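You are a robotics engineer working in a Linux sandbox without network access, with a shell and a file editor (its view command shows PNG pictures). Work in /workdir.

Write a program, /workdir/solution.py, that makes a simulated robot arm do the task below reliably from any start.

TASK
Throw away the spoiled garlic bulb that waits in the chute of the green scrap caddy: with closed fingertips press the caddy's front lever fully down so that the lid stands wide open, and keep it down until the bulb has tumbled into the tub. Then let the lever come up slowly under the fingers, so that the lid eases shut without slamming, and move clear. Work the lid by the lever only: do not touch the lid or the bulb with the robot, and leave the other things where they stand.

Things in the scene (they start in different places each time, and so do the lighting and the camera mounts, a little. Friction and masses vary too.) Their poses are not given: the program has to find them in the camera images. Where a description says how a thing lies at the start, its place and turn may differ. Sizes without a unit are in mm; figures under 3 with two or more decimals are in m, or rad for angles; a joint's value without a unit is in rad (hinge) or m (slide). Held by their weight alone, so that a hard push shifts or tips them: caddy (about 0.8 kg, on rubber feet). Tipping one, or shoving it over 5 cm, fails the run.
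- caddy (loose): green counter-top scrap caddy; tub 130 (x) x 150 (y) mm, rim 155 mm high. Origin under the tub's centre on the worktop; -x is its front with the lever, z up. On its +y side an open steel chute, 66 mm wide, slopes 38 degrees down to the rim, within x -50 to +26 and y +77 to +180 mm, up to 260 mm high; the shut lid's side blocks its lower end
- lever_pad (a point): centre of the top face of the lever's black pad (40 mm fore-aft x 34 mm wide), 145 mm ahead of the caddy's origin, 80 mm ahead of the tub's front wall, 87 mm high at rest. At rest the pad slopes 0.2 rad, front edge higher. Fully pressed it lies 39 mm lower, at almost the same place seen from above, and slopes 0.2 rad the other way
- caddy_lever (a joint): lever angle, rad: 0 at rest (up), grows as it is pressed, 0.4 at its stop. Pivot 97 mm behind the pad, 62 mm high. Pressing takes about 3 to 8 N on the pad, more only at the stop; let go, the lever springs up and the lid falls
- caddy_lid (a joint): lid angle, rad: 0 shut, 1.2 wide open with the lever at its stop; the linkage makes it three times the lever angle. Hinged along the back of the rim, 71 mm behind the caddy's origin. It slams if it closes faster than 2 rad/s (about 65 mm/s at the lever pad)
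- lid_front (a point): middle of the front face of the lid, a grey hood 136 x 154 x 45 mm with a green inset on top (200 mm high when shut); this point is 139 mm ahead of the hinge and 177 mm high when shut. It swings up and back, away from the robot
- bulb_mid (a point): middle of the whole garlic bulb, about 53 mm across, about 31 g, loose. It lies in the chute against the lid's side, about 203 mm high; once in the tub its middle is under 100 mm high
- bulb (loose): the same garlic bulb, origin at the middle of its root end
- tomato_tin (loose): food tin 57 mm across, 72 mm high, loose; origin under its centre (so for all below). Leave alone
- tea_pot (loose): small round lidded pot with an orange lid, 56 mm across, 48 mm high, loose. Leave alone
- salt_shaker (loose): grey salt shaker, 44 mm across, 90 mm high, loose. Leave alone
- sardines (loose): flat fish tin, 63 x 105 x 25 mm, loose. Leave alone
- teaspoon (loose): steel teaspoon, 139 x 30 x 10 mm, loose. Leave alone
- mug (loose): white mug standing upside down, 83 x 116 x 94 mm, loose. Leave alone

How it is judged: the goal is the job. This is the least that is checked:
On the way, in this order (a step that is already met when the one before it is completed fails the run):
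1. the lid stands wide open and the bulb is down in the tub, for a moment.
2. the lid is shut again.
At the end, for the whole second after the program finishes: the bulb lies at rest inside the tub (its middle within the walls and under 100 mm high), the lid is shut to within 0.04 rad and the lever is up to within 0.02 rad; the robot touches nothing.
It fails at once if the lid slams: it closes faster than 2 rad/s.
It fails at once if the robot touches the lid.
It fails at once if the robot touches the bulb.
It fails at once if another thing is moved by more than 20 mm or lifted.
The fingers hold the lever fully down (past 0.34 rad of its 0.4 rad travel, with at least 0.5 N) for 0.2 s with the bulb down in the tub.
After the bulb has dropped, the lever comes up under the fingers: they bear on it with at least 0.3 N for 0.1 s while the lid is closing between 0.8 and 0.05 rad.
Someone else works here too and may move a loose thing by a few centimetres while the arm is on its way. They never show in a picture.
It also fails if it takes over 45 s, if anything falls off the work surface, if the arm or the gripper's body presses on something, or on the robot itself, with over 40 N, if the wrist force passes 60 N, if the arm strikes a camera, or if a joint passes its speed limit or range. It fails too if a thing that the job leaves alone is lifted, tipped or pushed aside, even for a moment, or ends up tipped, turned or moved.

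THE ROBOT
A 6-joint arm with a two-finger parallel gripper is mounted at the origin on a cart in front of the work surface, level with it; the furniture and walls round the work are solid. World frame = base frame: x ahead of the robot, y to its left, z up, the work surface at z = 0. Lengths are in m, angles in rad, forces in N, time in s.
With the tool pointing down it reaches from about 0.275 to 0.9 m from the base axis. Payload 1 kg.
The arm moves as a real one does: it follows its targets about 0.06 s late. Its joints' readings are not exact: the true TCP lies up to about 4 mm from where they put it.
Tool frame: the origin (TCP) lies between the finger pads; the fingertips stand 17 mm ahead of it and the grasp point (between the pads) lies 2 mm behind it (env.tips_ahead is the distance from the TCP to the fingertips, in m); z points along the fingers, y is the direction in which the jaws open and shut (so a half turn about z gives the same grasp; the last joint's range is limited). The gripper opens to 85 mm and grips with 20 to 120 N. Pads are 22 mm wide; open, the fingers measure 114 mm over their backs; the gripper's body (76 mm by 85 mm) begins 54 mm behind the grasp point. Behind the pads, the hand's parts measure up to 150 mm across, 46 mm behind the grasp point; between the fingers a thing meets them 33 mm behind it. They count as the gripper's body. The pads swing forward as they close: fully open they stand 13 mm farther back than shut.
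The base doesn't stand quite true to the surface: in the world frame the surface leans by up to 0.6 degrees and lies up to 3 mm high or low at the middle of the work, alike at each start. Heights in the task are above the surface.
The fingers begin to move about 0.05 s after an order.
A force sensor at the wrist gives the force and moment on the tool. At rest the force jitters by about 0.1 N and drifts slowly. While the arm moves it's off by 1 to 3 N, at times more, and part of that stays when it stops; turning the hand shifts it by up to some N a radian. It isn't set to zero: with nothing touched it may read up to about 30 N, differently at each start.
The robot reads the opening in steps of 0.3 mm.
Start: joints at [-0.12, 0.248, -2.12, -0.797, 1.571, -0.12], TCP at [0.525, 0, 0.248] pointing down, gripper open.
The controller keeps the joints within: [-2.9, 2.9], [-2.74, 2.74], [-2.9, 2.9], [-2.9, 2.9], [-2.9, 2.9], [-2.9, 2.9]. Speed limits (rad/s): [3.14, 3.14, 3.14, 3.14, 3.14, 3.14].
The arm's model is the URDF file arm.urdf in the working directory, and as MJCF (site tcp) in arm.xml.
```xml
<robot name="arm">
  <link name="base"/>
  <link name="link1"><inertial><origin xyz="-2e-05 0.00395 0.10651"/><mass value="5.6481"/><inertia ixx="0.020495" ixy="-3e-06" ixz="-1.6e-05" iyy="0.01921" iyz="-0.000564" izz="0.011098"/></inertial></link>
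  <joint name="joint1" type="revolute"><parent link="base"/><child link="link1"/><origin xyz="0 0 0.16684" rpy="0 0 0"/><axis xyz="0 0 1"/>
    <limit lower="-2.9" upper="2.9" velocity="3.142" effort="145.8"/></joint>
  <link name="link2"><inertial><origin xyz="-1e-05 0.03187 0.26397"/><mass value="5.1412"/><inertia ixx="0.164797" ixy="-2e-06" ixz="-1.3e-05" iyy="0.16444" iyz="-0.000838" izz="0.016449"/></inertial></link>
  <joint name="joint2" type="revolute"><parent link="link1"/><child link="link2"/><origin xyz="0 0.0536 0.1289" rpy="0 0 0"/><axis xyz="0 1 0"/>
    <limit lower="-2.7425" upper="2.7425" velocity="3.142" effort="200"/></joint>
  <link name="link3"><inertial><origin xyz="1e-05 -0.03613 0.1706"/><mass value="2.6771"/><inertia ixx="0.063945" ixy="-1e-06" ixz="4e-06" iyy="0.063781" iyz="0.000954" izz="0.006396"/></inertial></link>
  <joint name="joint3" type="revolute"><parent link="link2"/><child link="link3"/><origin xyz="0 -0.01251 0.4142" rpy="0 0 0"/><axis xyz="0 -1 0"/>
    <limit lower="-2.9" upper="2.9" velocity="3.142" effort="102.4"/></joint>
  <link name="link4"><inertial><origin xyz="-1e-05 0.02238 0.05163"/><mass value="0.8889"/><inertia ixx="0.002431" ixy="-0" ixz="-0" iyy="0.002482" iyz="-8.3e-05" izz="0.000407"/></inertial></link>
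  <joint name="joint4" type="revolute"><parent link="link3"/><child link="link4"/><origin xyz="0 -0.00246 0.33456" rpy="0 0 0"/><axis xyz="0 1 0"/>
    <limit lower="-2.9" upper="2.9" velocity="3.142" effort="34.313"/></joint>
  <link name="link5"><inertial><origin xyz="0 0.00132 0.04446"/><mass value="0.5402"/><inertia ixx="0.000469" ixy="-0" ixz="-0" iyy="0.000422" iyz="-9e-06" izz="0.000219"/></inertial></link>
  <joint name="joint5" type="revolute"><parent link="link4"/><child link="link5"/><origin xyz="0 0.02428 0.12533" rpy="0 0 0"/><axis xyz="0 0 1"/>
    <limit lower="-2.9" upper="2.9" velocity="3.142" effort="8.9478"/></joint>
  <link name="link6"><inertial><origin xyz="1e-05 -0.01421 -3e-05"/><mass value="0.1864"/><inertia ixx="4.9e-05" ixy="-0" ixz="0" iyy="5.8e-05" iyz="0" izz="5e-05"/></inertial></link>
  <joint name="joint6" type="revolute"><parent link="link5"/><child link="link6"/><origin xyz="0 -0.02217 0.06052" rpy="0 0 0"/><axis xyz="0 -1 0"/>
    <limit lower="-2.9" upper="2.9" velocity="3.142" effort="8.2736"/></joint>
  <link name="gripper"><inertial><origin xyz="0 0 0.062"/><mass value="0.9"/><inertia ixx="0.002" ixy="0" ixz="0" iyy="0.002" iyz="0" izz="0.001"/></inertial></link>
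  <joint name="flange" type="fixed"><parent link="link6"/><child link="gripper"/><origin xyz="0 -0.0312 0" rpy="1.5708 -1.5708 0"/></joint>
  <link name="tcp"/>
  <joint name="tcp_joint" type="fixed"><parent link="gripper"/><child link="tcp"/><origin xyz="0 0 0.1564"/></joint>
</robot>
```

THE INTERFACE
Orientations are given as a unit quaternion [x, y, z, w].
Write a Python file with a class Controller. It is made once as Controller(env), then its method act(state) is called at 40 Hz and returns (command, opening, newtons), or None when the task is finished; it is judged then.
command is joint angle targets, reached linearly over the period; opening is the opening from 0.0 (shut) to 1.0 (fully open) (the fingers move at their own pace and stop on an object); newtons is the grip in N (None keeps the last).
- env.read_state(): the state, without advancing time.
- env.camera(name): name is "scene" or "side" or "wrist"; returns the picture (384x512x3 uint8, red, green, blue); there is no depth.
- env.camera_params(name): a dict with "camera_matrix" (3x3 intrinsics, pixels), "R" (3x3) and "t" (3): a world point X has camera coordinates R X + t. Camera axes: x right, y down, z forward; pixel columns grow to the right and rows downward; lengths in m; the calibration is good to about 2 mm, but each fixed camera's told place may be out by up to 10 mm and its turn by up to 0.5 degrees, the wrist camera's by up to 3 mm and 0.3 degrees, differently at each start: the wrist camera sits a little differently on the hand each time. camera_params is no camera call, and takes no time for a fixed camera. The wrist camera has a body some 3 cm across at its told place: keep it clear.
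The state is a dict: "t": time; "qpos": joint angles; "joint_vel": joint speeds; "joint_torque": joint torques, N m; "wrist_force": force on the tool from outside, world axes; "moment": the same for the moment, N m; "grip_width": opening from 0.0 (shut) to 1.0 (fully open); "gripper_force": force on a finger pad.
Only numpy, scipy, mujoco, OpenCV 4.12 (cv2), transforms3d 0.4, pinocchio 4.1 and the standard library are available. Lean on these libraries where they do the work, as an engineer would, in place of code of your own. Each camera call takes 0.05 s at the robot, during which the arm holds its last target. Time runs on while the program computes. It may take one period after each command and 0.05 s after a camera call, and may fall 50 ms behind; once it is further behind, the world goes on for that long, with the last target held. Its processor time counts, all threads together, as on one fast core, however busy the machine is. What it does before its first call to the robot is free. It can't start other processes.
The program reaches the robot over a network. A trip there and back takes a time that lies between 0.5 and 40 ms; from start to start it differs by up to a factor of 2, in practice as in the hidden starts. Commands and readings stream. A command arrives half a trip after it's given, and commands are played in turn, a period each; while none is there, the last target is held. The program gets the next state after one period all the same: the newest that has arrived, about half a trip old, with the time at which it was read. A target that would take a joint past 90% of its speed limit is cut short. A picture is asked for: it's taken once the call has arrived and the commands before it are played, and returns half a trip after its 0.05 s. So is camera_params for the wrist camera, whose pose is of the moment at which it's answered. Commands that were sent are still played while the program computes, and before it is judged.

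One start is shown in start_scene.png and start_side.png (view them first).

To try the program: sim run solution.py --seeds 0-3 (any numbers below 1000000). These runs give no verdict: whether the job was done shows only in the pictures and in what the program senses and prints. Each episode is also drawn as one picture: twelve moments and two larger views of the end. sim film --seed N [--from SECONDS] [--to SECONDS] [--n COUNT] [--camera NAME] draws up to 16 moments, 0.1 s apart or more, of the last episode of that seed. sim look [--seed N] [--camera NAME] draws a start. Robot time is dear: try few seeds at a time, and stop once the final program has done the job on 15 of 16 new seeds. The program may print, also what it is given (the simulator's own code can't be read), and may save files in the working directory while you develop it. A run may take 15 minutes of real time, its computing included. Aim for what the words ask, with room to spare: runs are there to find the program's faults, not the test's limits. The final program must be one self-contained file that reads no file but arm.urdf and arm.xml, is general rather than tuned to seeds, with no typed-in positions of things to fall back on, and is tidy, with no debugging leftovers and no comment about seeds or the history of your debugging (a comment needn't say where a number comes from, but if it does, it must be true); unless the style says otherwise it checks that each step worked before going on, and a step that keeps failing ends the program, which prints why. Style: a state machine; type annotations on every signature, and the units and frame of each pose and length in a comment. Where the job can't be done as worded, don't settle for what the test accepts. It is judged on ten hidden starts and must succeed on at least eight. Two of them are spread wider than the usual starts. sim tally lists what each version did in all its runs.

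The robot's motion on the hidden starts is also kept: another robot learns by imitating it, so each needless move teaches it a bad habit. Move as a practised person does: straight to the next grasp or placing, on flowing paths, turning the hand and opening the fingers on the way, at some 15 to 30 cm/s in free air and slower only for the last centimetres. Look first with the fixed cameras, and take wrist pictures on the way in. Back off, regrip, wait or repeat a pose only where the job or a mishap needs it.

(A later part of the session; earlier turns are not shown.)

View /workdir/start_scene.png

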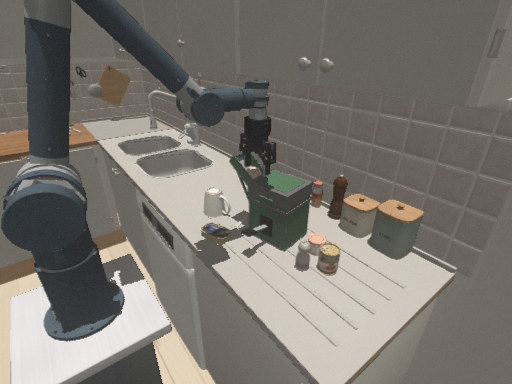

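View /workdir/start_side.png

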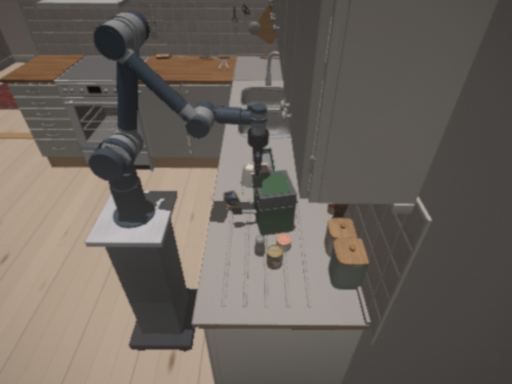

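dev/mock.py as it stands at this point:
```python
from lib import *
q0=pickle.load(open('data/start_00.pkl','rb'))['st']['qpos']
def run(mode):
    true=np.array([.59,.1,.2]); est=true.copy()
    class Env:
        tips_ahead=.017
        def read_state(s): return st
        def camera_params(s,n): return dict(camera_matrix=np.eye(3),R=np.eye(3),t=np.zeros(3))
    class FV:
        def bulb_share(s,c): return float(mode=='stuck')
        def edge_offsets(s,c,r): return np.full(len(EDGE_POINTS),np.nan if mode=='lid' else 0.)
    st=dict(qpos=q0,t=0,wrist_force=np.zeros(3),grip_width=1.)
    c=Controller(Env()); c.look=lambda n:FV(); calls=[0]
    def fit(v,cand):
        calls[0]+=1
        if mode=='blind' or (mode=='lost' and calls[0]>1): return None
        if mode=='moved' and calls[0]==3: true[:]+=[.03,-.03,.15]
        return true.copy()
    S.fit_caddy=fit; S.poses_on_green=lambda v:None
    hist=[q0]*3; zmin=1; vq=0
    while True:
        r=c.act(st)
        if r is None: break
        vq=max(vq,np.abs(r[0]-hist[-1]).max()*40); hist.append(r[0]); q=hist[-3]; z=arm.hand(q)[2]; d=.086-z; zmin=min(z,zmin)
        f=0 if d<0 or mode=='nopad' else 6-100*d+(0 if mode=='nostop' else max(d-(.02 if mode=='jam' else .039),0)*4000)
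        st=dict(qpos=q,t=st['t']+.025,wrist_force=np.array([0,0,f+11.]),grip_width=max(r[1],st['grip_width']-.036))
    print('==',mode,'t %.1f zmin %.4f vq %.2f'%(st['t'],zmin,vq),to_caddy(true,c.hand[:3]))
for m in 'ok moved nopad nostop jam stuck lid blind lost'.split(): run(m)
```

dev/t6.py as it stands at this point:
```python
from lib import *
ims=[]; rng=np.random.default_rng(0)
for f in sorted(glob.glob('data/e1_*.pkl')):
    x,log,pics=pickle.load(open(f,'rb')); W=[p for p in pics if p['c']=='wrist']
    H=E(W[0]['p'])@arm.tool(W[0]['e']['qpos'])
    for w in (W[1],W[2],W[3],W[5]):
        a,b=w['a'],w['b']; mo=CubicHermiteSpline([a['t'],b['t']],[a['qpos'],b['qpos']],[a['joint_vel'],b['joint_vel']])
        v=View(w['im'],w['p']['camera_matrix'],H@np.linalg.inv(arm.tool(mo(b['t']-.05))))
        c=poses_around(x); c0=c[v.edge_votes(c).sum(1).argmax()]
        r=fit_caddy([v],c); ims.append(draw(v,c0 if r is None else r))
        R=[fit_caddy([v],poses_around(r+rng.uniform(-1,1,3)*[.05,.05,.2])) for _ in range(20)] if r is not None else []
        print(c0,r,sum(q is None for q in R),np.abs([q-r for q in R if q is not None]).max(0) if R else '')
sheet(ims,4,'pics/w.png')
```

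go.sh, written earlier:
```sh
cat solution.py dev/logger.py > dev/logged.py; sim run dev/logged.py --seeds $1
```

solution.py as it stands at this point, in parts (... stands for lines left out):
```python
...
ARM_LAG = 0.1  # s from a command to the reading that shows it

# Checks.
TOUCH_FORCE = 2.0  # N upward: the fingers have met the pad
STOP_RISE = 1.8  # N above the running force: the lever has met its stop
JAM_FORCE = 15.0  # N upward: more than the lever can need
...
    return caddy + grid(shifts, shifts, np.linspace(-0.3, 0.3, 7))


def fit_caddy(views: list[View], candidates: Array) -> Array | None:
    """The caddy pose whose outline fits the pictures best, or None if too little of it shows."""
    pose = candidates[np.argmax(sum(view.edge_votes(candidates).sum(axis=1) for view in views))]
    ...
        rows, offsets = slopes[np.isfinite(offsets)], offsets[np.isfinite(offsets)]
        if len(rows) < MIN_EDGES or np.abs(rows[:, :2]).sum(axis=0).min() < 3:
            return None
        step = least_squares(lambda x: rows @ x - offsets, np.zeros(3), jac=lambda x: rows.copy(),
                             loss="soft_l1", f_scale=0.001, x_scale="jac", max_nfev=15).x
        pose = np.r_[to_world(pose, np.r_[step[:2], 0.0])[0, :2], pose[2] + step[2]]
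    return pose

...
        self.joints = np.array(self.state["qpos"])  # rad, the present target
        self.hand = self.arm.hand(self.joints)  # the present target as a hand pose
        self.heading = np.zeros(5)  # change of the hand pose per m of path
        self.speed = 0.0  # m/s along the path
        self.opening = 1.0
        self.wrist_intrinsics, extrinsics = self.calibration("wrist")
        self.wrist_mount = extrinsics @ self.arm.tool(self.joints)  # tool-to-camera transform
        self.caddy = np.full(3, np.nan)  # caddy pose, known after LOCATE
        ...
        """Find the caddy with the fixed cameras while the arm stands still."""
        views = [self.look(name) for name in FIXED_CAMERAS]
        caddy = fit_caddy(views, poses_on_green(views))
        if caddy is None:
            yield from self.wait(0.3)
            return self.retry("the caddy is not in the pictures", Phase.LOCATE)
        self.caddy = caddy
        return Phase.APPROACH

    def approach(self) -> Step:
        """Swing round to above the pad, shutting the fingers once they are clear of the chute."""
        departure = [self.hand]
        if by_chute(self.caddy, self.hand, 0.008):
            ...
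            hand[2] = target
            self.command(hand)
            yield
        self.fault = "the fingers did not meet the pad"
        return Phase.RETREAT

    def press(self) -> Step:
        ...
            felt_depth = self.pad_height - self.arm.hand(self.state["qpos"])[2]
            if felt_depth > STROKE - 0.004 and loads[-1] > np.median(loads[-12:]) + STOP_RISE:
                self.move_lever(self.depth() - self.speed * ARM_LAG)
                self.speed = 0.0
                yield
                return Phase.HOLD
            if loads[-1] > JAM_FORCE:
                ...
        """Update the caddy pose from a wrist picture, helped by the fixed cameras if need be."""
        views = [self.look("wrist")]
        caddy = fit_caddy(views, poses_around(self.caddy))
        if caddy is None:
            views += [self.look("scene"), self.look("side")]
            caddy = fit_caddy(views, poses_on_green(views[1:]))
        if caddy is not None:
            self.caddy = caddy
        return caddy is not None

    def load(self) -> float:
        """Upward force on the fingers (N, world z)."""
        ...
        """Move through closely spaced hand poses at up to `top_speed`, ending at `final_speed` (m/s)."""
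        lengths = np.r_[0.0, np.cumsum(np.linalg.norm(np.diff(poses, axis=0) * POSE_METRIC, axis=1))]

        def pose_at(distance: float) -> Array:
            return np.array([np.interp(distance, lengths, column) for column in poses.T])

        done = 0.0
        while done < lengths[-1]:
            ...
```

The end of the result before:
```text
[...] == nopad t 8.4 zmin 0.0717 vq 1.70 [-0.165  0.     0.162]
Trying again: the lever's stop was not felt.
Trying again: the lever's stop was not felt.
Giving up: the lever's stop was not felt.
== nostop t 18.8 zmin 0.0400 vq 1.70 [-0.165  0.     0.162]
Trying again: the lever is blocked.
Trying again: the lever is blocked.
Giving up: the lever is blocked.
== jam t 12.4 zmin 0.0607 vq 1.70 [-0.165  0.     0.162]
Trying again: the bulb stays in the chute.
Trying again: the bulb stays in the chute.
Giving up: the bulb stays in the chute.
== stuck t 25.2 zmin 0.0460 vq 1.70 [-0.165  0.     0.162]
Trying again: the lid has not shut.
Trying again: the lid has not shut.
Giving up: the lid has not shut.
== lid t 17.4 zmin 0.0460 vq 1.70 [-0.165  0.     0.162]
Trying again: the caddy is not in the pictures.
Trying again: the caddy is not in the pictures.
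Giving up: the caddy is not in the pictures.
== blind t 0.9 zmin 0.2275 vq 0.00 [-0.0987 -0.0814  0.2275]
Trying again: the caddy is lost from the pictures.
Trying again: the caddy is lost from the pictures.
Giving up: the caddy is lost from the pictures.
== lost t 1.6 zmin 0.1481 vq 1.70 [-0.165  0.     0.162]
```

```bash
cd /workdir; python - <<'E'
s=open('solution.py').read()
s=s.replace('''did not meet the pad"
        return Phase.RETREAT''','''did not meet the pad"
        return Phase.RELEASE''')
open('solution.py','w').write(s)
E
python dev/mock.py | grep == ; sh dev/go.sh 3,9,12,13 && python dev/rep.py 4
```

View /workdir/pics/s.png

View /workdir/pics/w.png

```text
== ok t 6.2 zmin 0.0460 vq 1.70 [-0.165  0.     0.162]
== moved t 6.9 zmin 0.0460 vq 1.70 [-0.165  0.     0.162]
== nopad t 10.8 zmin 0.0717 vq 1.70 [-0.165  0.     0.162]
== nostop t 18.8 zmin 0.0400 vq 1.70 [-0.165  0.     0.162]
== jam t 12.4 zmin 0.0607 vq 1.70 [-0.165  0.     0.162]
== stuck t 25.2 zmin 0.0460 vq 1.70 [-0.165  0.     0.162]
== lid t 17.4 zmin 0.0460 vq 1.70 [-0.165  0.     0.162]
== blind t 0.9 zmin 0.2275 vq 0.00 [-0.0987 -0.0814  0.2275]
== lost t 1.6 zmin 0.1481 vq 1.70 [-0.165  0.     0.162]
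seed 3: ran (8.34 s)
  peaks (forces smoothed over 0.04 s; joint_speed as a share of its limit): {'wrist_N': 8.65, 'joint_speed': 0.41}
  printed:
    Done: the chute is empty and the lid is shut.
    locate@0.01 approach@0.15 align@1.45 trk[-1.  1. 63.] trk[0. 0. 3.] touch@2.12 press@2.74 hold@3.94 release@4.48 retreat@6.18 verify@6.86
    caddy [ 0.572 -0.077  0.063] pad 0.0861
seed 9: ran (8.58 s)
  peaks (forces smoothed over 0.04 s; joint_speed as a share of its limit): {'wrist_N': 7.35, 'joint_speed': 0.25}
  printed:
    Done: the chute is empty and the lid is shut.
    locate@0.01 approach@0.13 align@1.71 trk[  1. -10.   4.] trk[0. 1. 4.] touch@2.36 press@3.01 hold@4.21 release@4.74 retreat@6.44 verify@7.12
    caddy [ 0.583 -0.168  0.231] pad 0.0851
seed 12: ran (7.9 s)
  peaks (forces smoothed over 0.04 s; joint_speed as a share of its limit): {'wrist_N': 8.1, 'joint_speed': 0.45}
  printed:
    Done: the chute is empty and the lid is shut.
    locate@0.01 approach@0.13 align@1.21 trk[ 2. -0. 39.] trk[0. 0. 2.] touch@1.84 press@2.44 hold@3.57 release@4.09 retreat@5.77 verify@6.44
    caddy [ 0.564  0.051 -0.232] pad 0.0868
seed 13: ran (7.97 s)
  peaks (forces smoothed over 0.04 s; joint_speed as a share of its limit): {'wrist_N': 7.88, 'joint_speed': 0.44}
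  printed:
    Done: the chute is empty and the lid is shut.
    locate@0.01 approach@0.15 align@1.18 trk[-1. -9. 29.] trk[0. 0. 1.] touch@1.81 press@2.38 hold@3.58 release@4.12 retreat@5.82 verify@6.49
    caddy [ 0.621  0.088 -0.173] pad 0.0874
seed 3 drawn, picture: /workdir/pics/film_26_3.png
seed 9 drawn, picture: /workdir/pics/film_26_9.png
seed 12 drawn, picture: /workdir/pics/film_26_12.png
seed 13 drawn, picture: /workdir/pics/film_26_13.png
4 run
0.572_-0.077 pad 86.1 travel 38.6 hold F 5.8 pk 6.0 press pk 7.8 rel min 0.6 rel vmax 37 bulb [0.73, 0.91, 0.0, 0.0] lid 24 moved [ 0.4 -0.1 -0.6]
0.583_-0.168 pad 85.1 travel 38.8 hold F 4.8 pk 5.2 press pk 6.8 rel min 1.0 rel vmax 36 bulb [0.75, 0.81, 0.0, 0.0] lid 24 moved [ 0.6 -0.4 -3. ]
0.564_0.051 pad 86.8 travel 37.9 hold F 5.7 pk 5.8 press pk 8.0 rel min 0.4 rel vmax 38 bulb [0.55, 0.52, 0.0, 0.0] lid 24 moved [ 0.9  0.1 -0.7]
0.621_0.088 pad 87.4 travel 38.7 hold F 5.3 pk 5.5 press pk 7.8 rel min 0.7 rel vmax 36 bulb [0.22, 0.69, 0.0, 0.0] lid 24 moved [ 1.  -0.1  0.3]
```

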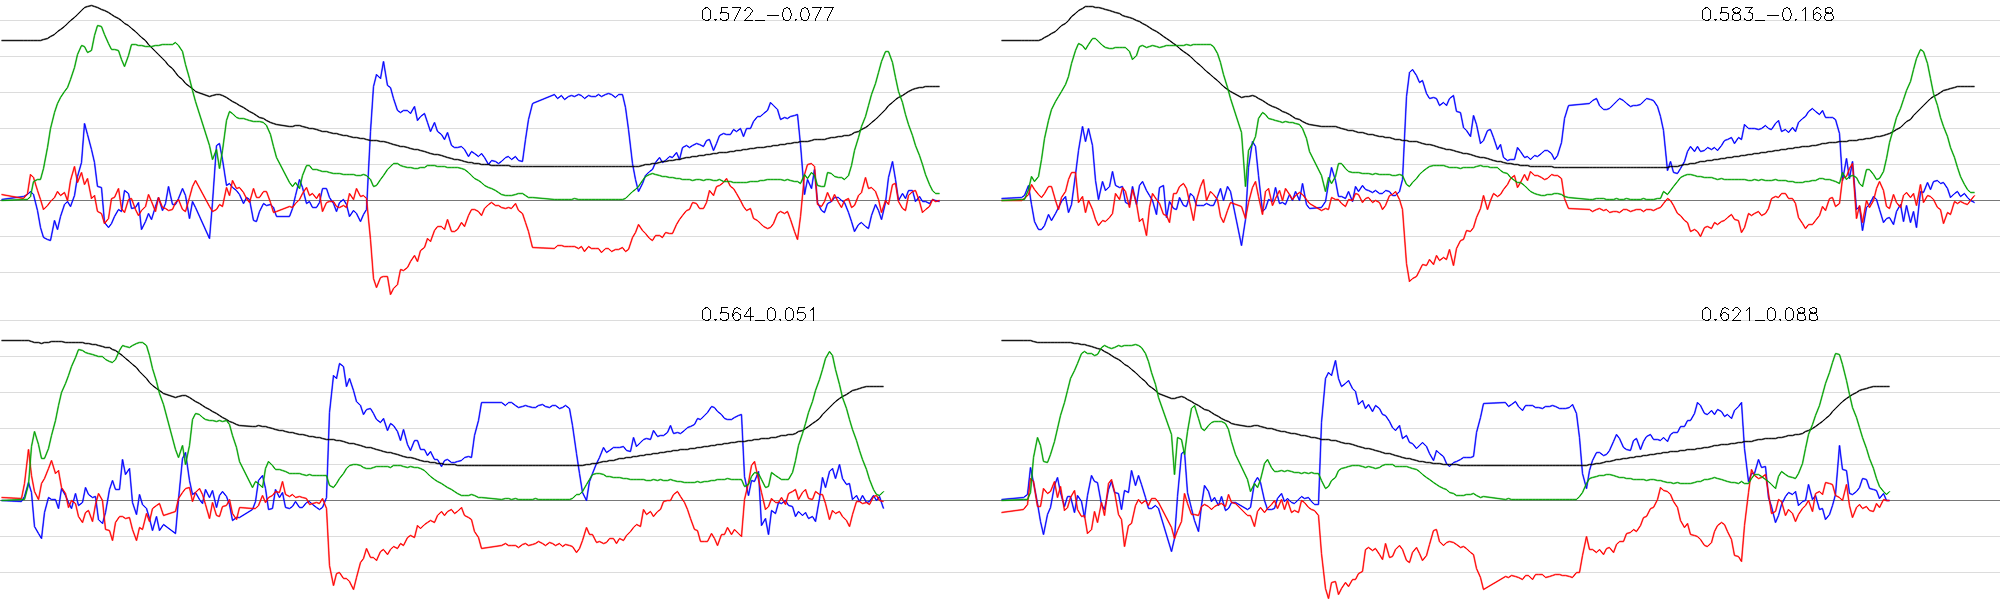

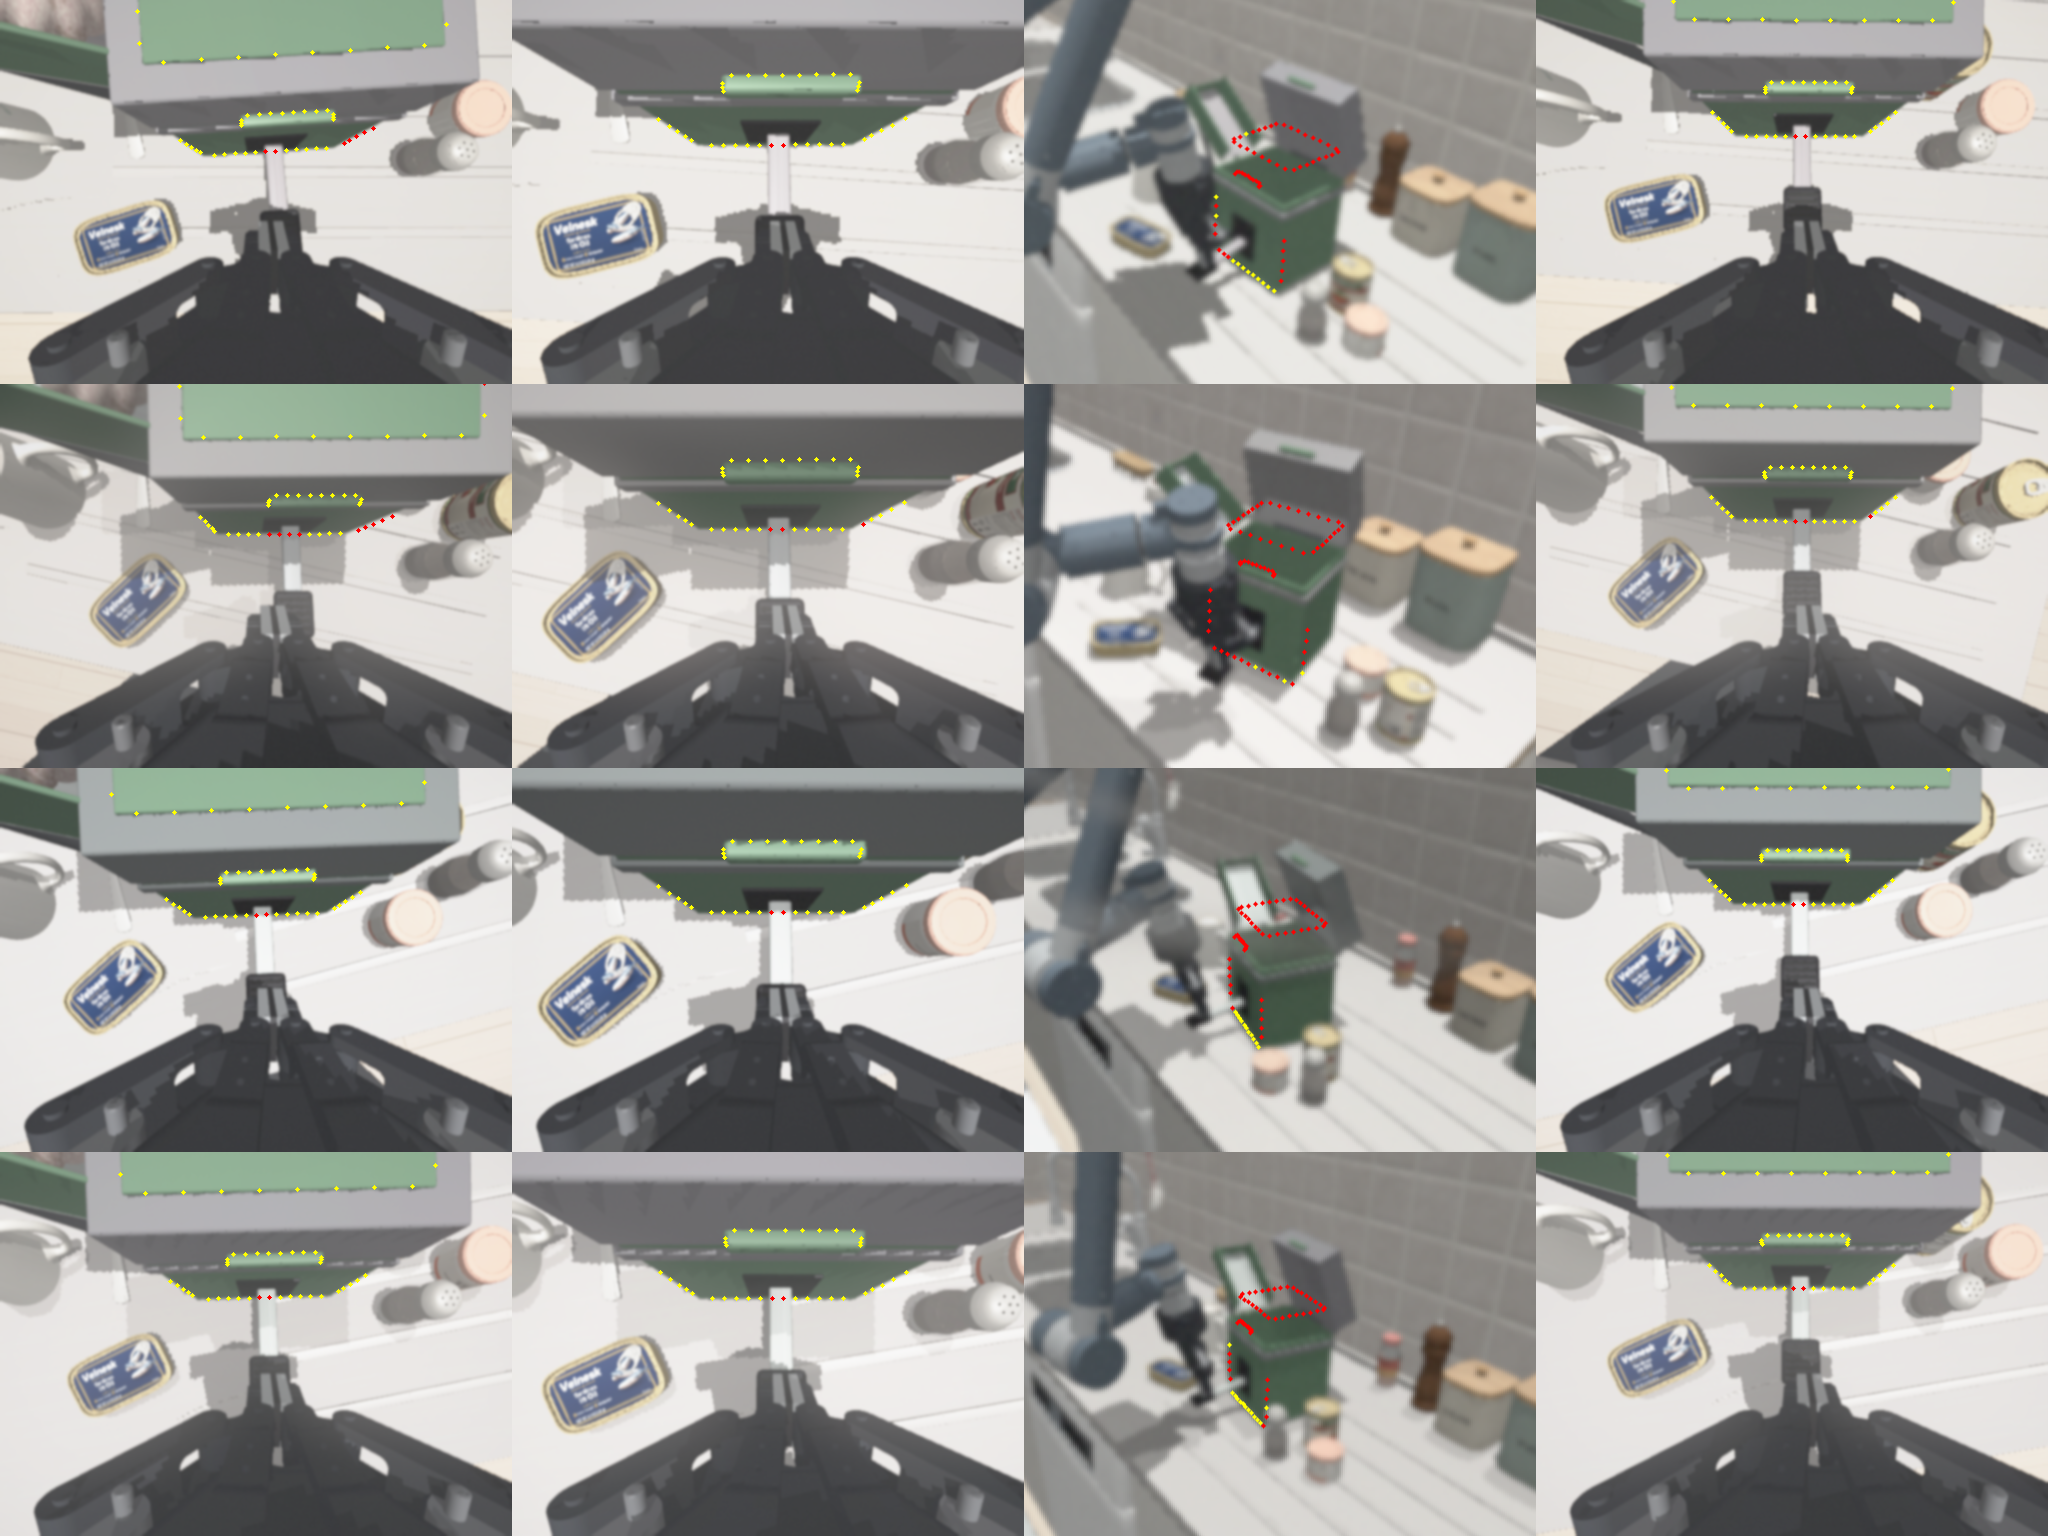

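```bash
cd /workdir; python - <<'E'
s=open('solution.py').read()
def rep(a,b):
    global s
    assert s.count(a)==1,(a,s.count(a)); s=s.replace(a,b)
rep("TOUCH_FORCE = 2.0","TOUCH_FORCE = 2.5")
rep('''                self.speed = 0.0
                yield
''','''                print(f"The lever is at its stop, {felt_depth * 1000:.1f} mm down.")
                yield
''')
rep('''        if caddy is not None:
            self.caddy = caddy
        return caddy is not None
''','''        if caddy is None:
            return False
        shift = np.linalg.norm(to_world(caddy, PAD) - to_world(self.caddy, PAD))
        if shift > 0.02:
            print(f"The pad is {shift * 1000:.0f} mm from where it was seen; following it.")
        self.caddy = caddy
        return True
''')
rep('''        step = least_squares(lambda x: rows @ x - offsets, np.zeros(3), jac=lambda x: rows.copy(),
                             loss="soft_l1", f_scale=0.001, x_scale="jac", max_nfev=15).x
''','''        step = robust_solve(rows, offsets)
''')
rep('''def fit_caddy(''','''def robust_solve(rows: Array, offsets: Array) -> Array:
    """Solve rows @ x = offsets (m), giving little weight to misses of more than a millimetre."""
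    def misses(x: Array) -> Array:
        return rows @ x - offsets

    return least_squares(misses, np.zeros(3), loss="soft_l1", f_scale=0.001, x_scale="jac", max_nfev=15).x


def fit_caddy(''')
rep('''        def pose_at(distance: float) -> Array:
''','''        def pose_at(distance: float) -> Array:
            """The hand pose `distance` (m) along the path."""
''')
open('solution.py','w').write(s)
E
python dev/mock.py | grep ==; python dev/t6.py | head -4; cat solution.py; awk 'length>110' solution.py; sim film --seed 12 --from 2.6 --to 4.1 --n 12 --camera side
```

```text
== ok t 6.2 zmin 0.0460 vq 1.70 [-0.165  0.     0.162]
== moved t 6.9 zmin 0.0460 vq 1.70 [-0.165  0.     0.162]
== nopad t 10.8 zmin 0.0717 vq 1.70 [-0.165  0.     0.162]
== nostop t 18.8 zmin 0.0400 vq 1.70 [-0.165  0.     0.162]
== jam t 12.4 zmin 0.0607 vq 1.70 [-0.165  0.     0.162]
== stuck t 25.2 zmin 0.0460 vq 1.70 [-0.165  0.     0.162]
== lid t 17.4 zmin 0.0460 vq 1.70 [-0.165  0.     0.162]
== blind t 0.9 zmin 0.2275 vq 0.00 [-0.0987 -0.0814  0.2275]
== lost t 1.6 zmin 0.1481 vq 1.70 [-0.165  0.     0.162]
[ 0.5806 -0.08   -0.2975] [ 0.5812 -0.0814 -0.2975] 0 [0.0002 0.0002 0.0041]
[ 0.5806 -0.08   -0.2975] [ 0.5813 -0.0811 -0.2955] 0 [0.0002 0.0001 0.0034]
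[ 0.5806 -0.08   -0.2975] [ 0.5799 -0.0807 -0.294 ] 0 [0.0001 0.0003 0.0044]
[ 0.5806 -0.08   -0.2975] [ 0.5804 -0.0808 -0.2955] 0 [0.0002 0.0002 0.0022]
"""Empty the scrap caddy's chute: press the lever, wait for the bulb, ease the lid shut.

Units are m, rad, s and N unless a comment says pixels. Frames:
  world  the robot's base frame.
  caddy  origin under the tub's centre, -x towards the lever, z up.
  tool   origin at the TCP, z along the fingers, x towards the wrist camera.
A caddy pose is [x, y, yaw] in the world frame.
A hand pose is [x, y, z, yaw, tilt]: the world position of the pressing edge of the shut
fingertips, the turn about the vertical, and how far the hand leans back from the caddy.
"""
from __future__ import annotations

from collections.abc import Callable, Generator, Iterator
from enum import Enum, auto
from typing import Any

import cv2
import mujoco
import numpy as np
from numpy.typing import ArrayLike
from scipy.interpolate import BPoly, CubicHermiteSpline
from scipy.ndimage import convolve1d
from scipy.optimize import least_squares
from scipy.spatial.transform import Rotation

Array = np.ndarray
PERIOD = 0.025  # s between commands
FIXED_CAMERAS = ("scene", "side")
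EXPOSURE = 0.05  # s from the taking of a picture to the end of its call

# The caddy: m, caddy frame.
PAD = np.array([-0.145, 0.0, 0.087])  # centre of the lever's pad at rest
PIVOT = np.array([-0.048, 0.0, 0.062])  # the lever's pivot
STROKE = 0.039  # fall of the pad from rest to the stop
INSET = np.array([0.053, 0.062, 0.200])  # half length, half width and height of the lid's inset
TUB = np.array([0.065, 0.075, 0.004])  # half length, half width and height of the tub's lower edge
HANDLE = np.array([-0.068, 0.0245, 0.169])  # root, half width and top of the lid's green handle
CHUTE = np.array([-0.050, 0.077])  # the chute's least x and least y
BULB = np.array([-0.012, 0.103, 0.203])  # middle of the bulb while it waits

# The hand.
FINGER_HALF = np.array([0.011, 0.057])  # m, tool x and y: half size of the open fingers
TILT = 0.26  # rad: keeps the wrist camera off the lid, and the same fingertip edge on the pad
GRIP = 40.0  # N

# Motion. Heights are m above the pad at rest.
LOOK_HEIGHT = 0.060  # first wrist picture on the way in
HOVER_HEIGHT = 0.018  # last wrist picture
AIM_TOLERANCE = 0.005  # m: a sideways error that the last descent can take up
SHOULDER_LIFT = np.array([0.0, -0.115, 0.0, 0.0, 0.0, 0.0])  # rad: raises the fingers over the chute
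RETREAT = np.array([-0.020, 0.0, 0.075])  # m, caddy frame, from the pad to the final place
FREE_SPEED = 0.22  # m/s
LOOK_SPEED = 0.11  # m/s, from the first wrist picture on
TOUCH_SPEED = 0.035  # m/s
PRESS_SPEED = 0.045  # m/s
CREEP_SPEED = 0.009  # m/s, onto the lever's stop
RELEASE_SPEED = 0.028  # m/s: the lid slams at about 0.065
FREE_ACCEL = 0.6  # m/s^2
LEVER_ACCEL = 0.12  # m/s^2
JOINT_SPEED = 1.8  # rad/s
POSE_METRIC = np.array([1.0, 1.0, 1.0, 0.1, 0.1])  # m of path per m or rad of a hand pose
ARM_LAG = 0.1  # s from a command to the reading that shows it

# Checks.
TOUCH_FORCE = 2.5  # N upward: the fingers have met the pad
STOP_RISE = 1.8  # N above the running force: the lever has met its stop
JAM_FORCE = 15.0  # N upward: more than the lever can need
CADDY_GREEN = 0.2  # the caddy's excess of green over red and blue, as a share of its green
MIN_CONTRAST = 0.13  # share of that excess that must end at an edge
MIN_EDGES = 12  # outline samples that must agree with the pictures
BULB_SHARE = 0.25  # share of pink pixels at which the bulb counts as seen
MAX_TRIES = 3


# ---------------------------------------------------------------- geometry

def to_world(caddy: Array, points: Array) -> Array:
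    """World positions (..., n, 3) of caddy-frame points (n, 3), for caddy poses (..., 3)."""
    points = np.atleast_2d(points)
    cos, sin = np.cos(caddy[..., 2:3]), np.sin(caddy[..., 2:3])
    x = caddy[..., 0:1] + cos * points[:, 0] - sin * points[:, 1]
    y = caddy[..., 1:2] + sin * points[:, 0] + cos * points[:, 1]
    return np.stack([x, y, np.broadcast_to(points[:, 2], x.shape)], axis=-1)


def to_caddy(caddy: Array, points: Array) -> Array:
    """Caddy-frame positions of world points."""
    return Rotation.from_euler("z", -caddy[2]).apply(points - [caddy[0], caddy[1], 0.0])


def hand_at(caddy: Array, point: Array) -> Array:
    """The pressing hand pose with the fingertips at a caddy-frame point."""
    return np.r_[to_world(caddy, point)[0], caddy[2], TILT]


def hand_rotation(hand: Array) -> Rotation:
    """Tool-to-world rotation of a hand pose."""
    return Rotation.from_euler("ZYX", [hand[3], -hand[4], np.pi])


def pad_shift(depth: float) -> float:
    """The pad's move along caddy x (m) when it has swung `depth` (m) down from rest."""
    arm = PAD - PIVOT
    return float(-np.sqrt(arm @ arm - (arm[2] - max(depth, 0.0)) ** 2) - arm[0])


def by_chute(caddy: Array, hand: Array, margin: float) -> bool:
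    """Whether the open fingers, seen from above, are in, behind or within `margin` (m) of the chute."""
    corners = FINGER_HALF * [[1, 1], [1, -1], [-1, 1], [-1, -1]] + [FINGER_HALF[0], 0.0]
    fingers = to_caddy(caddy, hand[:3] + hand_rotation(hand).apply(np.c_[corners, np.zeros(4)]))
    return bool(np.all(fingers.max(axis=0)[:2] > CHUTE - [margin, margin + 0.01]))


def bezier(controls: list[Array]) -> Array:
    """Closely spaced hand poses along the Bezier curve of given control poses."""
    return BPoly(np.array(controls)[:, None], [0.0, 1.0])(np.linspace(0.0, 1.0, 200))


def approach_path(caddy: Array, departure: list[Array]) -> Array:
    """Hand poses that leave along the `departure` poses and come round the caddy's front to the pad."""
    x, y, z = to_caddy(caddy, departure[-1][:3])
    front = hand_at(caddy, np.array([min(x, PAD[0] - 0.01), 0.85 * y, z]))
    above = hand_at(caddy, PAD + [-0.005, 0.0, 2 * LOOK_HEIGHT])
    return bezier([*departure, front, above, hand_at(caddy, PAD + [0.0, 0.0, HOVER_HEIGHT])])


def landing_path(hand: Array, heading: Array, goal: Array) -> Array:
    """Hand poses that leave `hand` along `heading` and come down onto `goal`."""
    reach = max(hand[2] - goal[2], 0.0) / 3
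    return bezier([hand, hand + reach * heading, goal + [0.0, 0.0, reach, 0.0, 0.0], goal])


# ---------------------------------------------------------------- vision

def outline() -> tuple[Array, Array]:
    """Points (m, caddy frame) where the caddy's green ends, and unit steps out of the green."""
    along = np.linspace(-0.85, 0.85, 8)
    samples = []
    for side in (-1, 1):
        samples += [(INSET * [side, u, 1], [side, 0, 0]) for u in along]
        samples += [(INSET * [u, side, 1], [0, side, 0]) for u in along]
        samples += [([-TUB[0], side * TUB[1], z], [0, side, 0]) for z in np.linspace(0.03, 0.10, 5)]
        samples += [(HANDLE * [1, side, 1] - [d, 0, d], [0, side, 0]) for d in (0.002, 0.003, 0.004)]
    samples += [(HANDLE * [1, u, 1], [1, 0, 0]) for u in along]
    samples += [(TUB * [-1, u, 1], [-1, 0, 0]) for u in np.linspace(-0.85, 0.85, 12)]
    points, normals = zip(*samples)
    return np.array(points, float), np.array(normals, float)


EDGE_POINTS, EDGE_NORMALS = outline()
EDGE_ON_LID = EDGE_POINTS[:, 2] > HANDLE[2] - 0.01


class View:
    """A picture with the projection of the camera that took it."""

    def __init__(self, image: Array, intrinsics: Array, extrinsics: Array) -> None:
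        """`intrinsics` is 3x3, in pixels; `extrinsics` is the 4x4 world-to-camera transform."""
        self.projection = intrinsics @ extrinsics[:3]
        self.colour = cv2.GaussianBlur(image.astype(np.float32), (5, 5), 0.9)
        red, green, blue = cv2.split(self.colour)
        self.green = np.clip((green - (red + blue) / 2) / (green + 8) / CADDY_GREEN, 0.0, 1.0)

    def project(self, points: Array) -> Array:
        """Pixels (column, row) of world points."""
        rays = points @ self.projection[:, :3].T + self.projection[:, 3]
        return rays[..., :2] / np.maximum(rays[..., 2:], 1e-3)

    def sample(self, layer: Array, points: Array) -> Array:
        """Values of a per-pixel layer at world points (m, n, 3); NaN outside the picture."""
        pixels = self.project(points).astype(np.float32)
        return cv2.remap(layer, pixels, None, cv2.INTER_LINEAR, borderValue=float("nan"))

    def edge_votes(self, poses: Array) -> Array:
        """Per caddy pose and outline sample: how much greener it is just inside than just outside."""
        inside = self.sample(self.green, to_world(poses, EDGE_POINTS - 0.006 * EDGE_NORMALS))
        outside = self.sample(self.green, to_world(poses, EDGE_POINTS + 0.006 * EDGE_NORMALS))
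        return np.nan_to_num(inside - outside)

    def edge_offsets(self, caddy: Array, reach: float) -> Array:
        """How far out (m) from each outline sample the green ends; NaN if not within `reach` (m)."""
        steps = np.arange(-reach - 0.003, reach + 0.0031, 0.0005)
        points = EDGE_POINTS + steps[:, None, None] * EDGE_NORMALS
        profiles = self.sample(self.green, to_world(caddy, points.reshape(-1, 3)).reshape(points.shape))
        drops = np.nan_to_num(convolve1d(profiles, np.repeat([-1.0, 0.0, 1.0], [6, 1, 6]) / 6, axis=0))[6:-6]
        best = drops.argmax(axis=0)
        found = (drops.max(axis=0) > MIN_CONTRAST) & (best > 0) & (best < len(drops) - 1)
        return np.where(found, steps[6:-6][best], np.nan)

    def bulb_share(self, caddy: Array) -> float:
        """Share of the waiting bulb's place that is pinker than the grey of the room."""
        red, green, _ = cv2.split(self.colour)
        pinkness = (red - green) / (green + 20)
        spread = grid(*[np.linspace(-0.012, 0.012, 4)] * 3)
        samples = self.sample(pinkness, to_world(caddy[None], BULB + spread))
        return float(np.mean(samples > np.median(pinkness[::4, ::4]) + 0.035))


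def grid(first: ArrayLike, second: ArrayLike, third: ArrayLike) -> Array:
    """All combinations (n, 3) of three lists of values."""
    return np.stack(np.meshgrid(first, second, third), axis=-1).reshape(-1, 3)


def poses_on_green(views: list[View]) -> Array:
    """Caddy poses in the arm's reach whose tub and inset lie on green in the given views."""
    places = grid(np.arange(0.275, 0.9, 0.01), np.arange(-0.6, 0.6, 0.01), [0.0])
    probes = grid([-0.03, 0.03], [-0.035, 0.035], [0.04, INSET[2]])
    votes = sum(np.nansum(view.sample(view.green, to_world(places, probes)), axis=1) for view in views)
    turns = grid([0.0], [0.0], np.arange(-0.9, 0.91, 0.1))
    return (places[np.argsort(votes)[-60:], None] + turns).reshape(-1, 3)


def poses_around(caddy: Array) -> Array:
    """Caddy poses that a nudge of a few centimetres can lead to."""
    shifts = np.linspace(-0.064, 0.064, 17)
    return caddy + grid(shifts, shifts, np.linspace(-0.3, 0.3, 7))


def robust_solve(rows: Array, offsets: Array) -> Array:
    """Solve rows @ x = offsets (m), giving little weight to misses of more than a millimetre."""
    def misses(x: Array) -> Array:
        return rows @ x - offsets

    return least_squares(misses, np.zeros(3), loss="soft_l1", f_scale=0.001, x_scale="jac", max_nfev=15).x


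def fit_caddy(views: list[View], candidates: Array) -> Array | None:
    """The caddy pose whose outline fits the pictures best, or None if too little of it shows."""
    pose = candidates[np.argmax(sum(view.edge_votes(candidates).sum(axis=1) for view in views))]
    # How far each outline sample moves outward per caddy-frame shift (m) and turn (rad).
    slopes = np.tile(np.c_[EDGE_NORMALS[:, :2], np.cross(EDGE_POINTS, EDGE_NORMALS)[:, 2]], (len(views), 1))
    for reach in (0.012, 0.010):
        offsets = np.concatenate([view.edge_offsets(pose, reach) for view in views])
        rows, offsets = slopes[np.isfinite(offsets)], offsets[np.isfinite(offsets)]
        if len(rows) < MIN_EDGES or np.abs(rows[:, :2]).sum(axis=0).min() < 3:
            return None
        step = robust_solve(rows, offsets)
        pose = np.r_[to_world(pose, np.r_[step[:2], 0.0])[0, :2], pose[2] + step[2]]
    return pose


# ---------------------------------------------------------------- kinematics

class Arm:
    """Forward and inverse kinematics from the arm's MJCF model."""

    def __init__(self, tips_ahead: float) -> None:
        """`tips_ahead` (m) is the distance from the TCP to the fingertips."""
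        self.model = mujoco.MjModel.from_xml_path("arm.xml")
        self.data = mujoco.MjData(self.model)
        self.site = self.model.site("tcp").id
        self.edge = np.array([-FINGER_HALF[0], 0.0, tips_ahead])  # m, tool frame

    def tool(self, joints: Array) -> Array:
        """The 4x4 tool-to-world transform."""
        self.data.qpos[:] = joints
        mujoco.mj_kinematics(self.model, self.data)
        frame = np.eye(4)
        frame[:3, :3] = self.data.site_xmat[self.site].reshape(3, 3)
        frame[:3, 3] = self.data.site_xpos[self.site]
        return frame

    def hand(self, joints: Array) -> Array:
        """The hand pose at given joint angles."""
        frame = self.tool(joints)
        yaw, pitch, _ = Rotation.from_matrix(frame[:3, :3]).as_euler("ZYX")
        return np.r_[frame[:3, 3] + frame[:3, :3] @ self.edge, yaw, -pitch]

    def solve(self, hand: Array, joints: Array) -> Array:
        """Joint angles for a hand pose, by Newton steps from nearby joint angles."""
        rotation, jacobian = hand_rotation(hand).as_matrix(), np.zeros((6, 6))
        for _ in range(3):
            frame = self.tool(joints)
            edge = frame[:3, 3] + frame[:3, :3] @ self.edge
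            mujoco.mj_comPos(self.model, self.data)
            mujoco.mj_jac(self.model, self.data, jacobian[:3], jacobian[3:], edge,
                          self.model.site_bodyid[self.site])
            turn = Rotation.from_matrix(rotation @ frame[:3, :3].T).as_rotvec()
            joints = joints + np.linalg.lstsq(jacobian, np.r_[hand[:3] - edge, turn], rcond=1e-3)[0]
        return joints


# ---------------------------------------------------------------- state machine

class Phase(Enum):
    LOCATE = auto()
    APPROACH = auto()
    ALIGN = auto()
    TOUCH = auto()
    PRESS = auto()
    HOLD = auto()
    RELEASE = auto()
    RETREAT = auto()
    VERIFY = auto()
    DONE = auto()


Step = Generator[None, None, Phase]  # yields once per control period, returns the next phase


class Controller:
    """Runs the phases in turn; each one updates the joint targets and names its successor."""

    def __init__(self, env: Any) -> None:
        self.env = env
        self.arm = Arm(env.tips_ahead)
        self.state: dict[str, Any] = env.read_state()
        self.joints = np.array(self.state["qpos"])  # rad, the present target
        self.hand = self.arm.hand(self.joints)  # the present target as a hand pose
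        self.heading = np.zeros(5)  # change of the hand pose per m of path
        self.speed = 0.0  # m/s along the path
        self.opening = 1.0
        self.wrist_intrinsics, extrinsics = self.calibration("wrist")
        self.wrist_mount = extrinsics @ self.arm.tool(self.joints)  # tool-to-camera transform
        self.caddy = np.full(3, np.nan)  # caddy pose, known after LOCATE
        self.free_force = 0.0  # N, world z: the sensor's reading with nothing touched
        self.pad_height = float(PAD[2])  # m, world z: where the fingertips met the pad
        self.fault: str | None = None  # why the present try has failed
        self.tries = 0
        self.machine = self.run()

    def act(self, state: dict[str, Any]) -> tuple[Array, float, float] | None:
        self.state = state
        try:
            next(self.machine)
        except StopIteration:
            return None
        return self.joints, self.opening, GRIP

    def run(self) -> Iterator[None]:
        steps: dict[Phase, Callable[[], Step]] = {
            Phase.LOCATE: self.locate, Phase.APPROACH: self.approach, Phase.ALIGN: self.align,
            Phase.TOUCH: self.touch, Phase.PRESS: self.press, Phase.HOLD: self.hold,
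            Phase.RELEASE: self.release, Phase.RETREAT: self.retreat, Phase.VERIFY: self.verify}
        phase = Phase.LOCATE
        while phase is not Phase.DONE:
            phase = yield from steps[phase]()

    def retry(self, reason: str, phase: Phase) -> Phase:
        """Count a failed try; go on with `phase`, or end the program if it keeps failing."""
        self.tries += 1
        self.fault = None
        if self.tries >= MAX_TRIES:
            print(f"Giving up: {reason}.")
            return Phase.DONE
        print(f"Trying again: {reason}.")
        return phase

    # ------------------------------------------------------------ phases

    def locate(self) -> Step:
        """Find the caddy with the fixed cameras while the arm stands still."""
        views = [self.look(name) for name in FIXED_CAMERAS]
        caddy = fit_caddy(views, poses_on_green(views))
        if caddy is None:
            yield from self.wait(0.3)
            return self.retry("the caddy is not in the pictures", Phase.LOCATE)
        self.caddy = caddy
        return Phase.APPROACH

    def approach(self) -> Step:
        """Swing round to above the pad, shutting the fingers once they are clear of the chute."""
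        departure = [self.hand]
        if by_chute(self.caddy, self.hand, 0.008):
            # A finger may be resting on the chute. One joint alone lifts it off without dragging.
            departure += [self.arm.hand(self.joints + SHOULDER_LIFT)] * 2
        path = approach_path(self.caddy, departure)
        for _ in self.follow(path[path[:, 2] > PAD[2] + LOOK_HEIGHT], FREE_SPEED, LOOK_SPEED):
            if not by_chute(self.caddy, self.hand, 0.02):
                self.opening = 0.0
            yield
        return Phase.ALIGN

    def align(self) -> Step:
        """Come down to just above the pad, following the caddy in wrist pictures."""
        for _ in range(5):
            if not self.track():
                self.fault = "the caddy is lost from the pictures"
                return Phase.RETREAT
            goal = hand_at(self.caddy, PAD + [0.0, 0.0, HOVER_HEIGHT])
            if np.linalg.norm((goal - self.hand) * POSE_METRIC) < AIM_TOLERANCE:
                return Phase.TOUCH
            self.speed /= 2  # the arm has slowed during the picture
            yield from self.follow(landing_path(self.hand, self.heading, goal), LOOK_SPEED, TOUCH_SPEED)
        self.fault = "the caddy does not stay in one place"
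        return Phase.RETREAT

    def touch(self) -> Step:
        """Descend steadily until the pad pushes back."""
        if self.state["grip_width"] > 0.05:
            self.fault = "the fingers have not shut"
            return Phase.RETREAT
        self.speed = TOUCH_SPEED
        start, goal = self.hand, hand_at(self.caddy, PAD)
        readings = []
        while self.hand[2] > PAD[2] - 0.015:
            height = self.arm.hand(self.state["qpos"])[2]
            if height > PAD[2] + 0.009 or len(readings) < 3:
                readings.append(self.state["wrist_force"][2])
                self.free_force = float(np.median(readings[-7:]))
            elif self.load() > TOUCH_FORCE:
                self.pad_height = height + TOUCH_SPEED * PERIOD / 2
                return Phase.PRESS
            target = self.hand[2] - TOUCH_SPEED * PERIOD
            hand = start + (goal - start) * min(2 * (start[2] - target) / HOVER_HEIGHT, 1.0)
            hand[2] = target
            self.command(hand)
            yield
        self.fault = "the fingers did not meet the pad"
        return Phase.RELEASE

    def press(self) -> Step:
        """Follow the pad's arc down, and stop as soon as the force rises at the lever's stop."""
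        loads = []
        while self.depth() < STROKE + 0.007:
            loads.append(self.load())
            felt_depth = self.pad_height - self.arm.hand(self.state["qpos"])[2]
            if felt_depth > STROKE - 0.004 and loads[-1] > np.median(loads[-12:]) + STOP_RISE:
                self.move_lever(self.depth() - self.speed * ARM_LAG)
                print(f"The lever is at its stop, {felt_depth * 1000:.1f} mm down.")
                yield
                return Phase.HOLD
            if loads[-1] > JAM_FORCE:
                self.fault = "the lever is blocked"
                return Phase.RELEASE
            self.pace(STROKE - 0.002 - self.depth(), PRESS_SPEED, CREEP_SPEED, LEVER_ACCEL)
            self.move_lever(self.depth() + self.speed * PERIOD)
            yield
        self.fault = "the lever's stop was not felt"
        return Phase.RELEASE

    def hold(self) -> Step:
        """Keep the lid wide open until the chute is empty and the bulb has had time to land."""
        deadline = self.state["t"] + 3.0
        while any(self.look(name).bulb_share(self.caddy) > BULB_SHARE for name in FIXED_CAMERAS):
            if self.state["t"] > deadline:
                self.fault = "the bulb stays in the chute"
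                return Phase.RELEASE
            yield from self.wait(0.1)
        yield from self.wait(0.4)
        return Phase.RELEASE

    def release(self) -> Step:
        """Rise along the pad's arc, slowly enough for the lid, until the pad is left behind."""
        self.speed = 0.0
        while self.depth() > -0.006:
            self.pace(np.inf, RELEASE_SPEED, RELEASE_SPEED, LEVER_ACCEL)
            self.move_lever(self.depth() - self.speed * PERIOD)
            yield
        return Phase.RETREAT

    def retreat(self) -> Step:
        """Move up and back, clear of the lever."""
        goal = hand_at(self.caddy, PAD + RETREAT)
        rising = self.hand + [0.0, 0.0, (goal[2] - self.hand[2]) / 2, 0.0, 0.0]
        self.speed = min(self.speed, RELEASE_SPEED)
        yield from self.follow(bezier([self.hand, rising, goal]), FREE_SPEED, 0.0)
        return Phase.VERIFY

    def verify(self) -> Step:
        """Check that the lid is shut again, or start another try."""
        yield from self.wait(ARM_LAG)
        if self.fault:
            return self.retry(self.fault, Phase.ALIGN)
        offsets = self.look("wrist").edge_offsets(self.caddy, 0.007)
        if np.isfinite(offsets[EDGE_ON_LID]).sum() < MIN_EDGES:
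            return self.retry("the lid has not shut", Phase.ALIGN)
        print("Done: the chute is empty and the lid is shut.")
        return Phase.DONE

    # ------------------------------------------------------------ sensing

    def calibration(self, name: str) -> tuple[Array, Array]:
        """A camera's intrinsics (pixels) and 4x4 world-to-camera transform."""
        params = self.env.camera_params(name)
        extrinsics = np.eye(4)
        extrinsics[:3, :3], extrinsics[:3, 3] = params["R"], params["t"]
        return np.array(params["camera_matrix"]), extrinsics

    def look(self, name: str) -> View:
        """Take a picture; the wrist camera is placed by the joint angles of that moment."""
        if name != "wrist":
            return View(self.env.camera(name), *self.calibration(name))
        before = self.env.read_state()
        image = self.env.camera(name)
        after = self.env.read_state()
        motion = CubicHermiteSpline(*([before[key], after[key]] for key in ("t", "qpos", "joint_vel")))
        tool = self.arm.tool(motion(max(after["t"] - EXPOSURE, before["t"])))
        return View(image, self.wrist_intrinsics, self.wrist_mount @ np.linalg.inv(tool))

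    def track(self) -> bool:
        """Update the caddy pose from a wrist picture, helped by the fixed cameras if need be."""
        views = [self.look("wrist")]
        caddy = fit_caddy(views, poses_around(self.caddy))
        if caddy is None:
            views += [self.look("scene"), self.look("side")]
            caddy = fit_caddy(views, poses_on_green(views[1:]))
        if caddy is None:
            return False
        shift = np.linalg.norm(to_world(caddy, PAD) - to_world(self.caddy, PAD))
        if shift > 0.02:
            print(f"The pad is {shift * 1000:.0f} mm from where it was seen; following it.")
        self.caddy = caddy
        return True

    def load(self) -> float:
        """Upward force on the fingers (N, world z)."""
        return float(self.state["wrist_force"][2] - self.free_force)

    def depth(self) -> float:
        """How far (m) the fingertips' target lies below the pad's rest height."""
        return float(self.pad_height - self.hand[2])

    # ------------------------------------------------------------ motion

    def command(self, hand: Array) -> None:
        """Make a hand pose the present target."""
        self.hand, self.joints = hand, self.arm.solve(hand, self.joints)

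    def move_lever(self, depth: float) -> None:
        """Aim the fingertips at the point of the pad's arc `depth` (m) below its rest height."""
        self.command(hand_at(self.caddy, np.array([PAD[0] + pad_shift(depth), 0.0, self.pad_height - depth])))

    def pace(self, remaining: float, top: float, final: float, accel: float) -> None:
        """Ramp the speed towards `top` (m/s), braking to reach `final` in `remaining` (m)."""
        braking = np.sqrt(final ** 2 + 2 * accel * max(remaining - self.speed * PERIOD, 0.0))
        self.speed = min(self.speed + accel * PERIOD, top, braking)

    def follow(self, poses: Array, top_speed: float, final_speed: float) -> Iterator[None]:
        """Move through closely spaced hand poses at up to `top_speed`, ending at `final_speed` (m/s)."""
        lengths = np.r_[0.0, np.cumsum(np.linalg.norm(np.diff(poses, axis=0) * POSE_METRIC, axis=1))]

        def pose_at(distance: float) -> Array:
            """The hand pose `distance` (m) along the path."""
            return np.array([np.interp(distance, lengths, column) for column in poses.T])

        done = 0.0
        while done < lengths[-1]:
            self.pace(lengths[-1] - done, top_speed, max(final_speed, FREE_ACCEL * PERIOD), FREE_ACCEL)
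            joint_step = self.arm.solve(pose_at(done + self.speed * PERIOD), self.joints) - self.joints
            self.speed /= max(np.abs(joint_step).max() / (JOINT_SPEED * PERIOD), 1.0)
            done += self.speed * PERIOD
            hand = pose_at(done)
            change = hand - self.hand
            self.heading = change / max(np.linalg.norm(change * POSE_METRIC), 1e-9)
            self.command(hand)
            yield

    def wait(self, seconds: float) -> Iterator[None]:
        """Hold the present target."""
        self.speed = 0.0
        for _ in range(round(seconds / PERIOD)):
            yield
picture: /workdir/pics/part_2_12.png
```

View /workdir/pics/part_2_12.png

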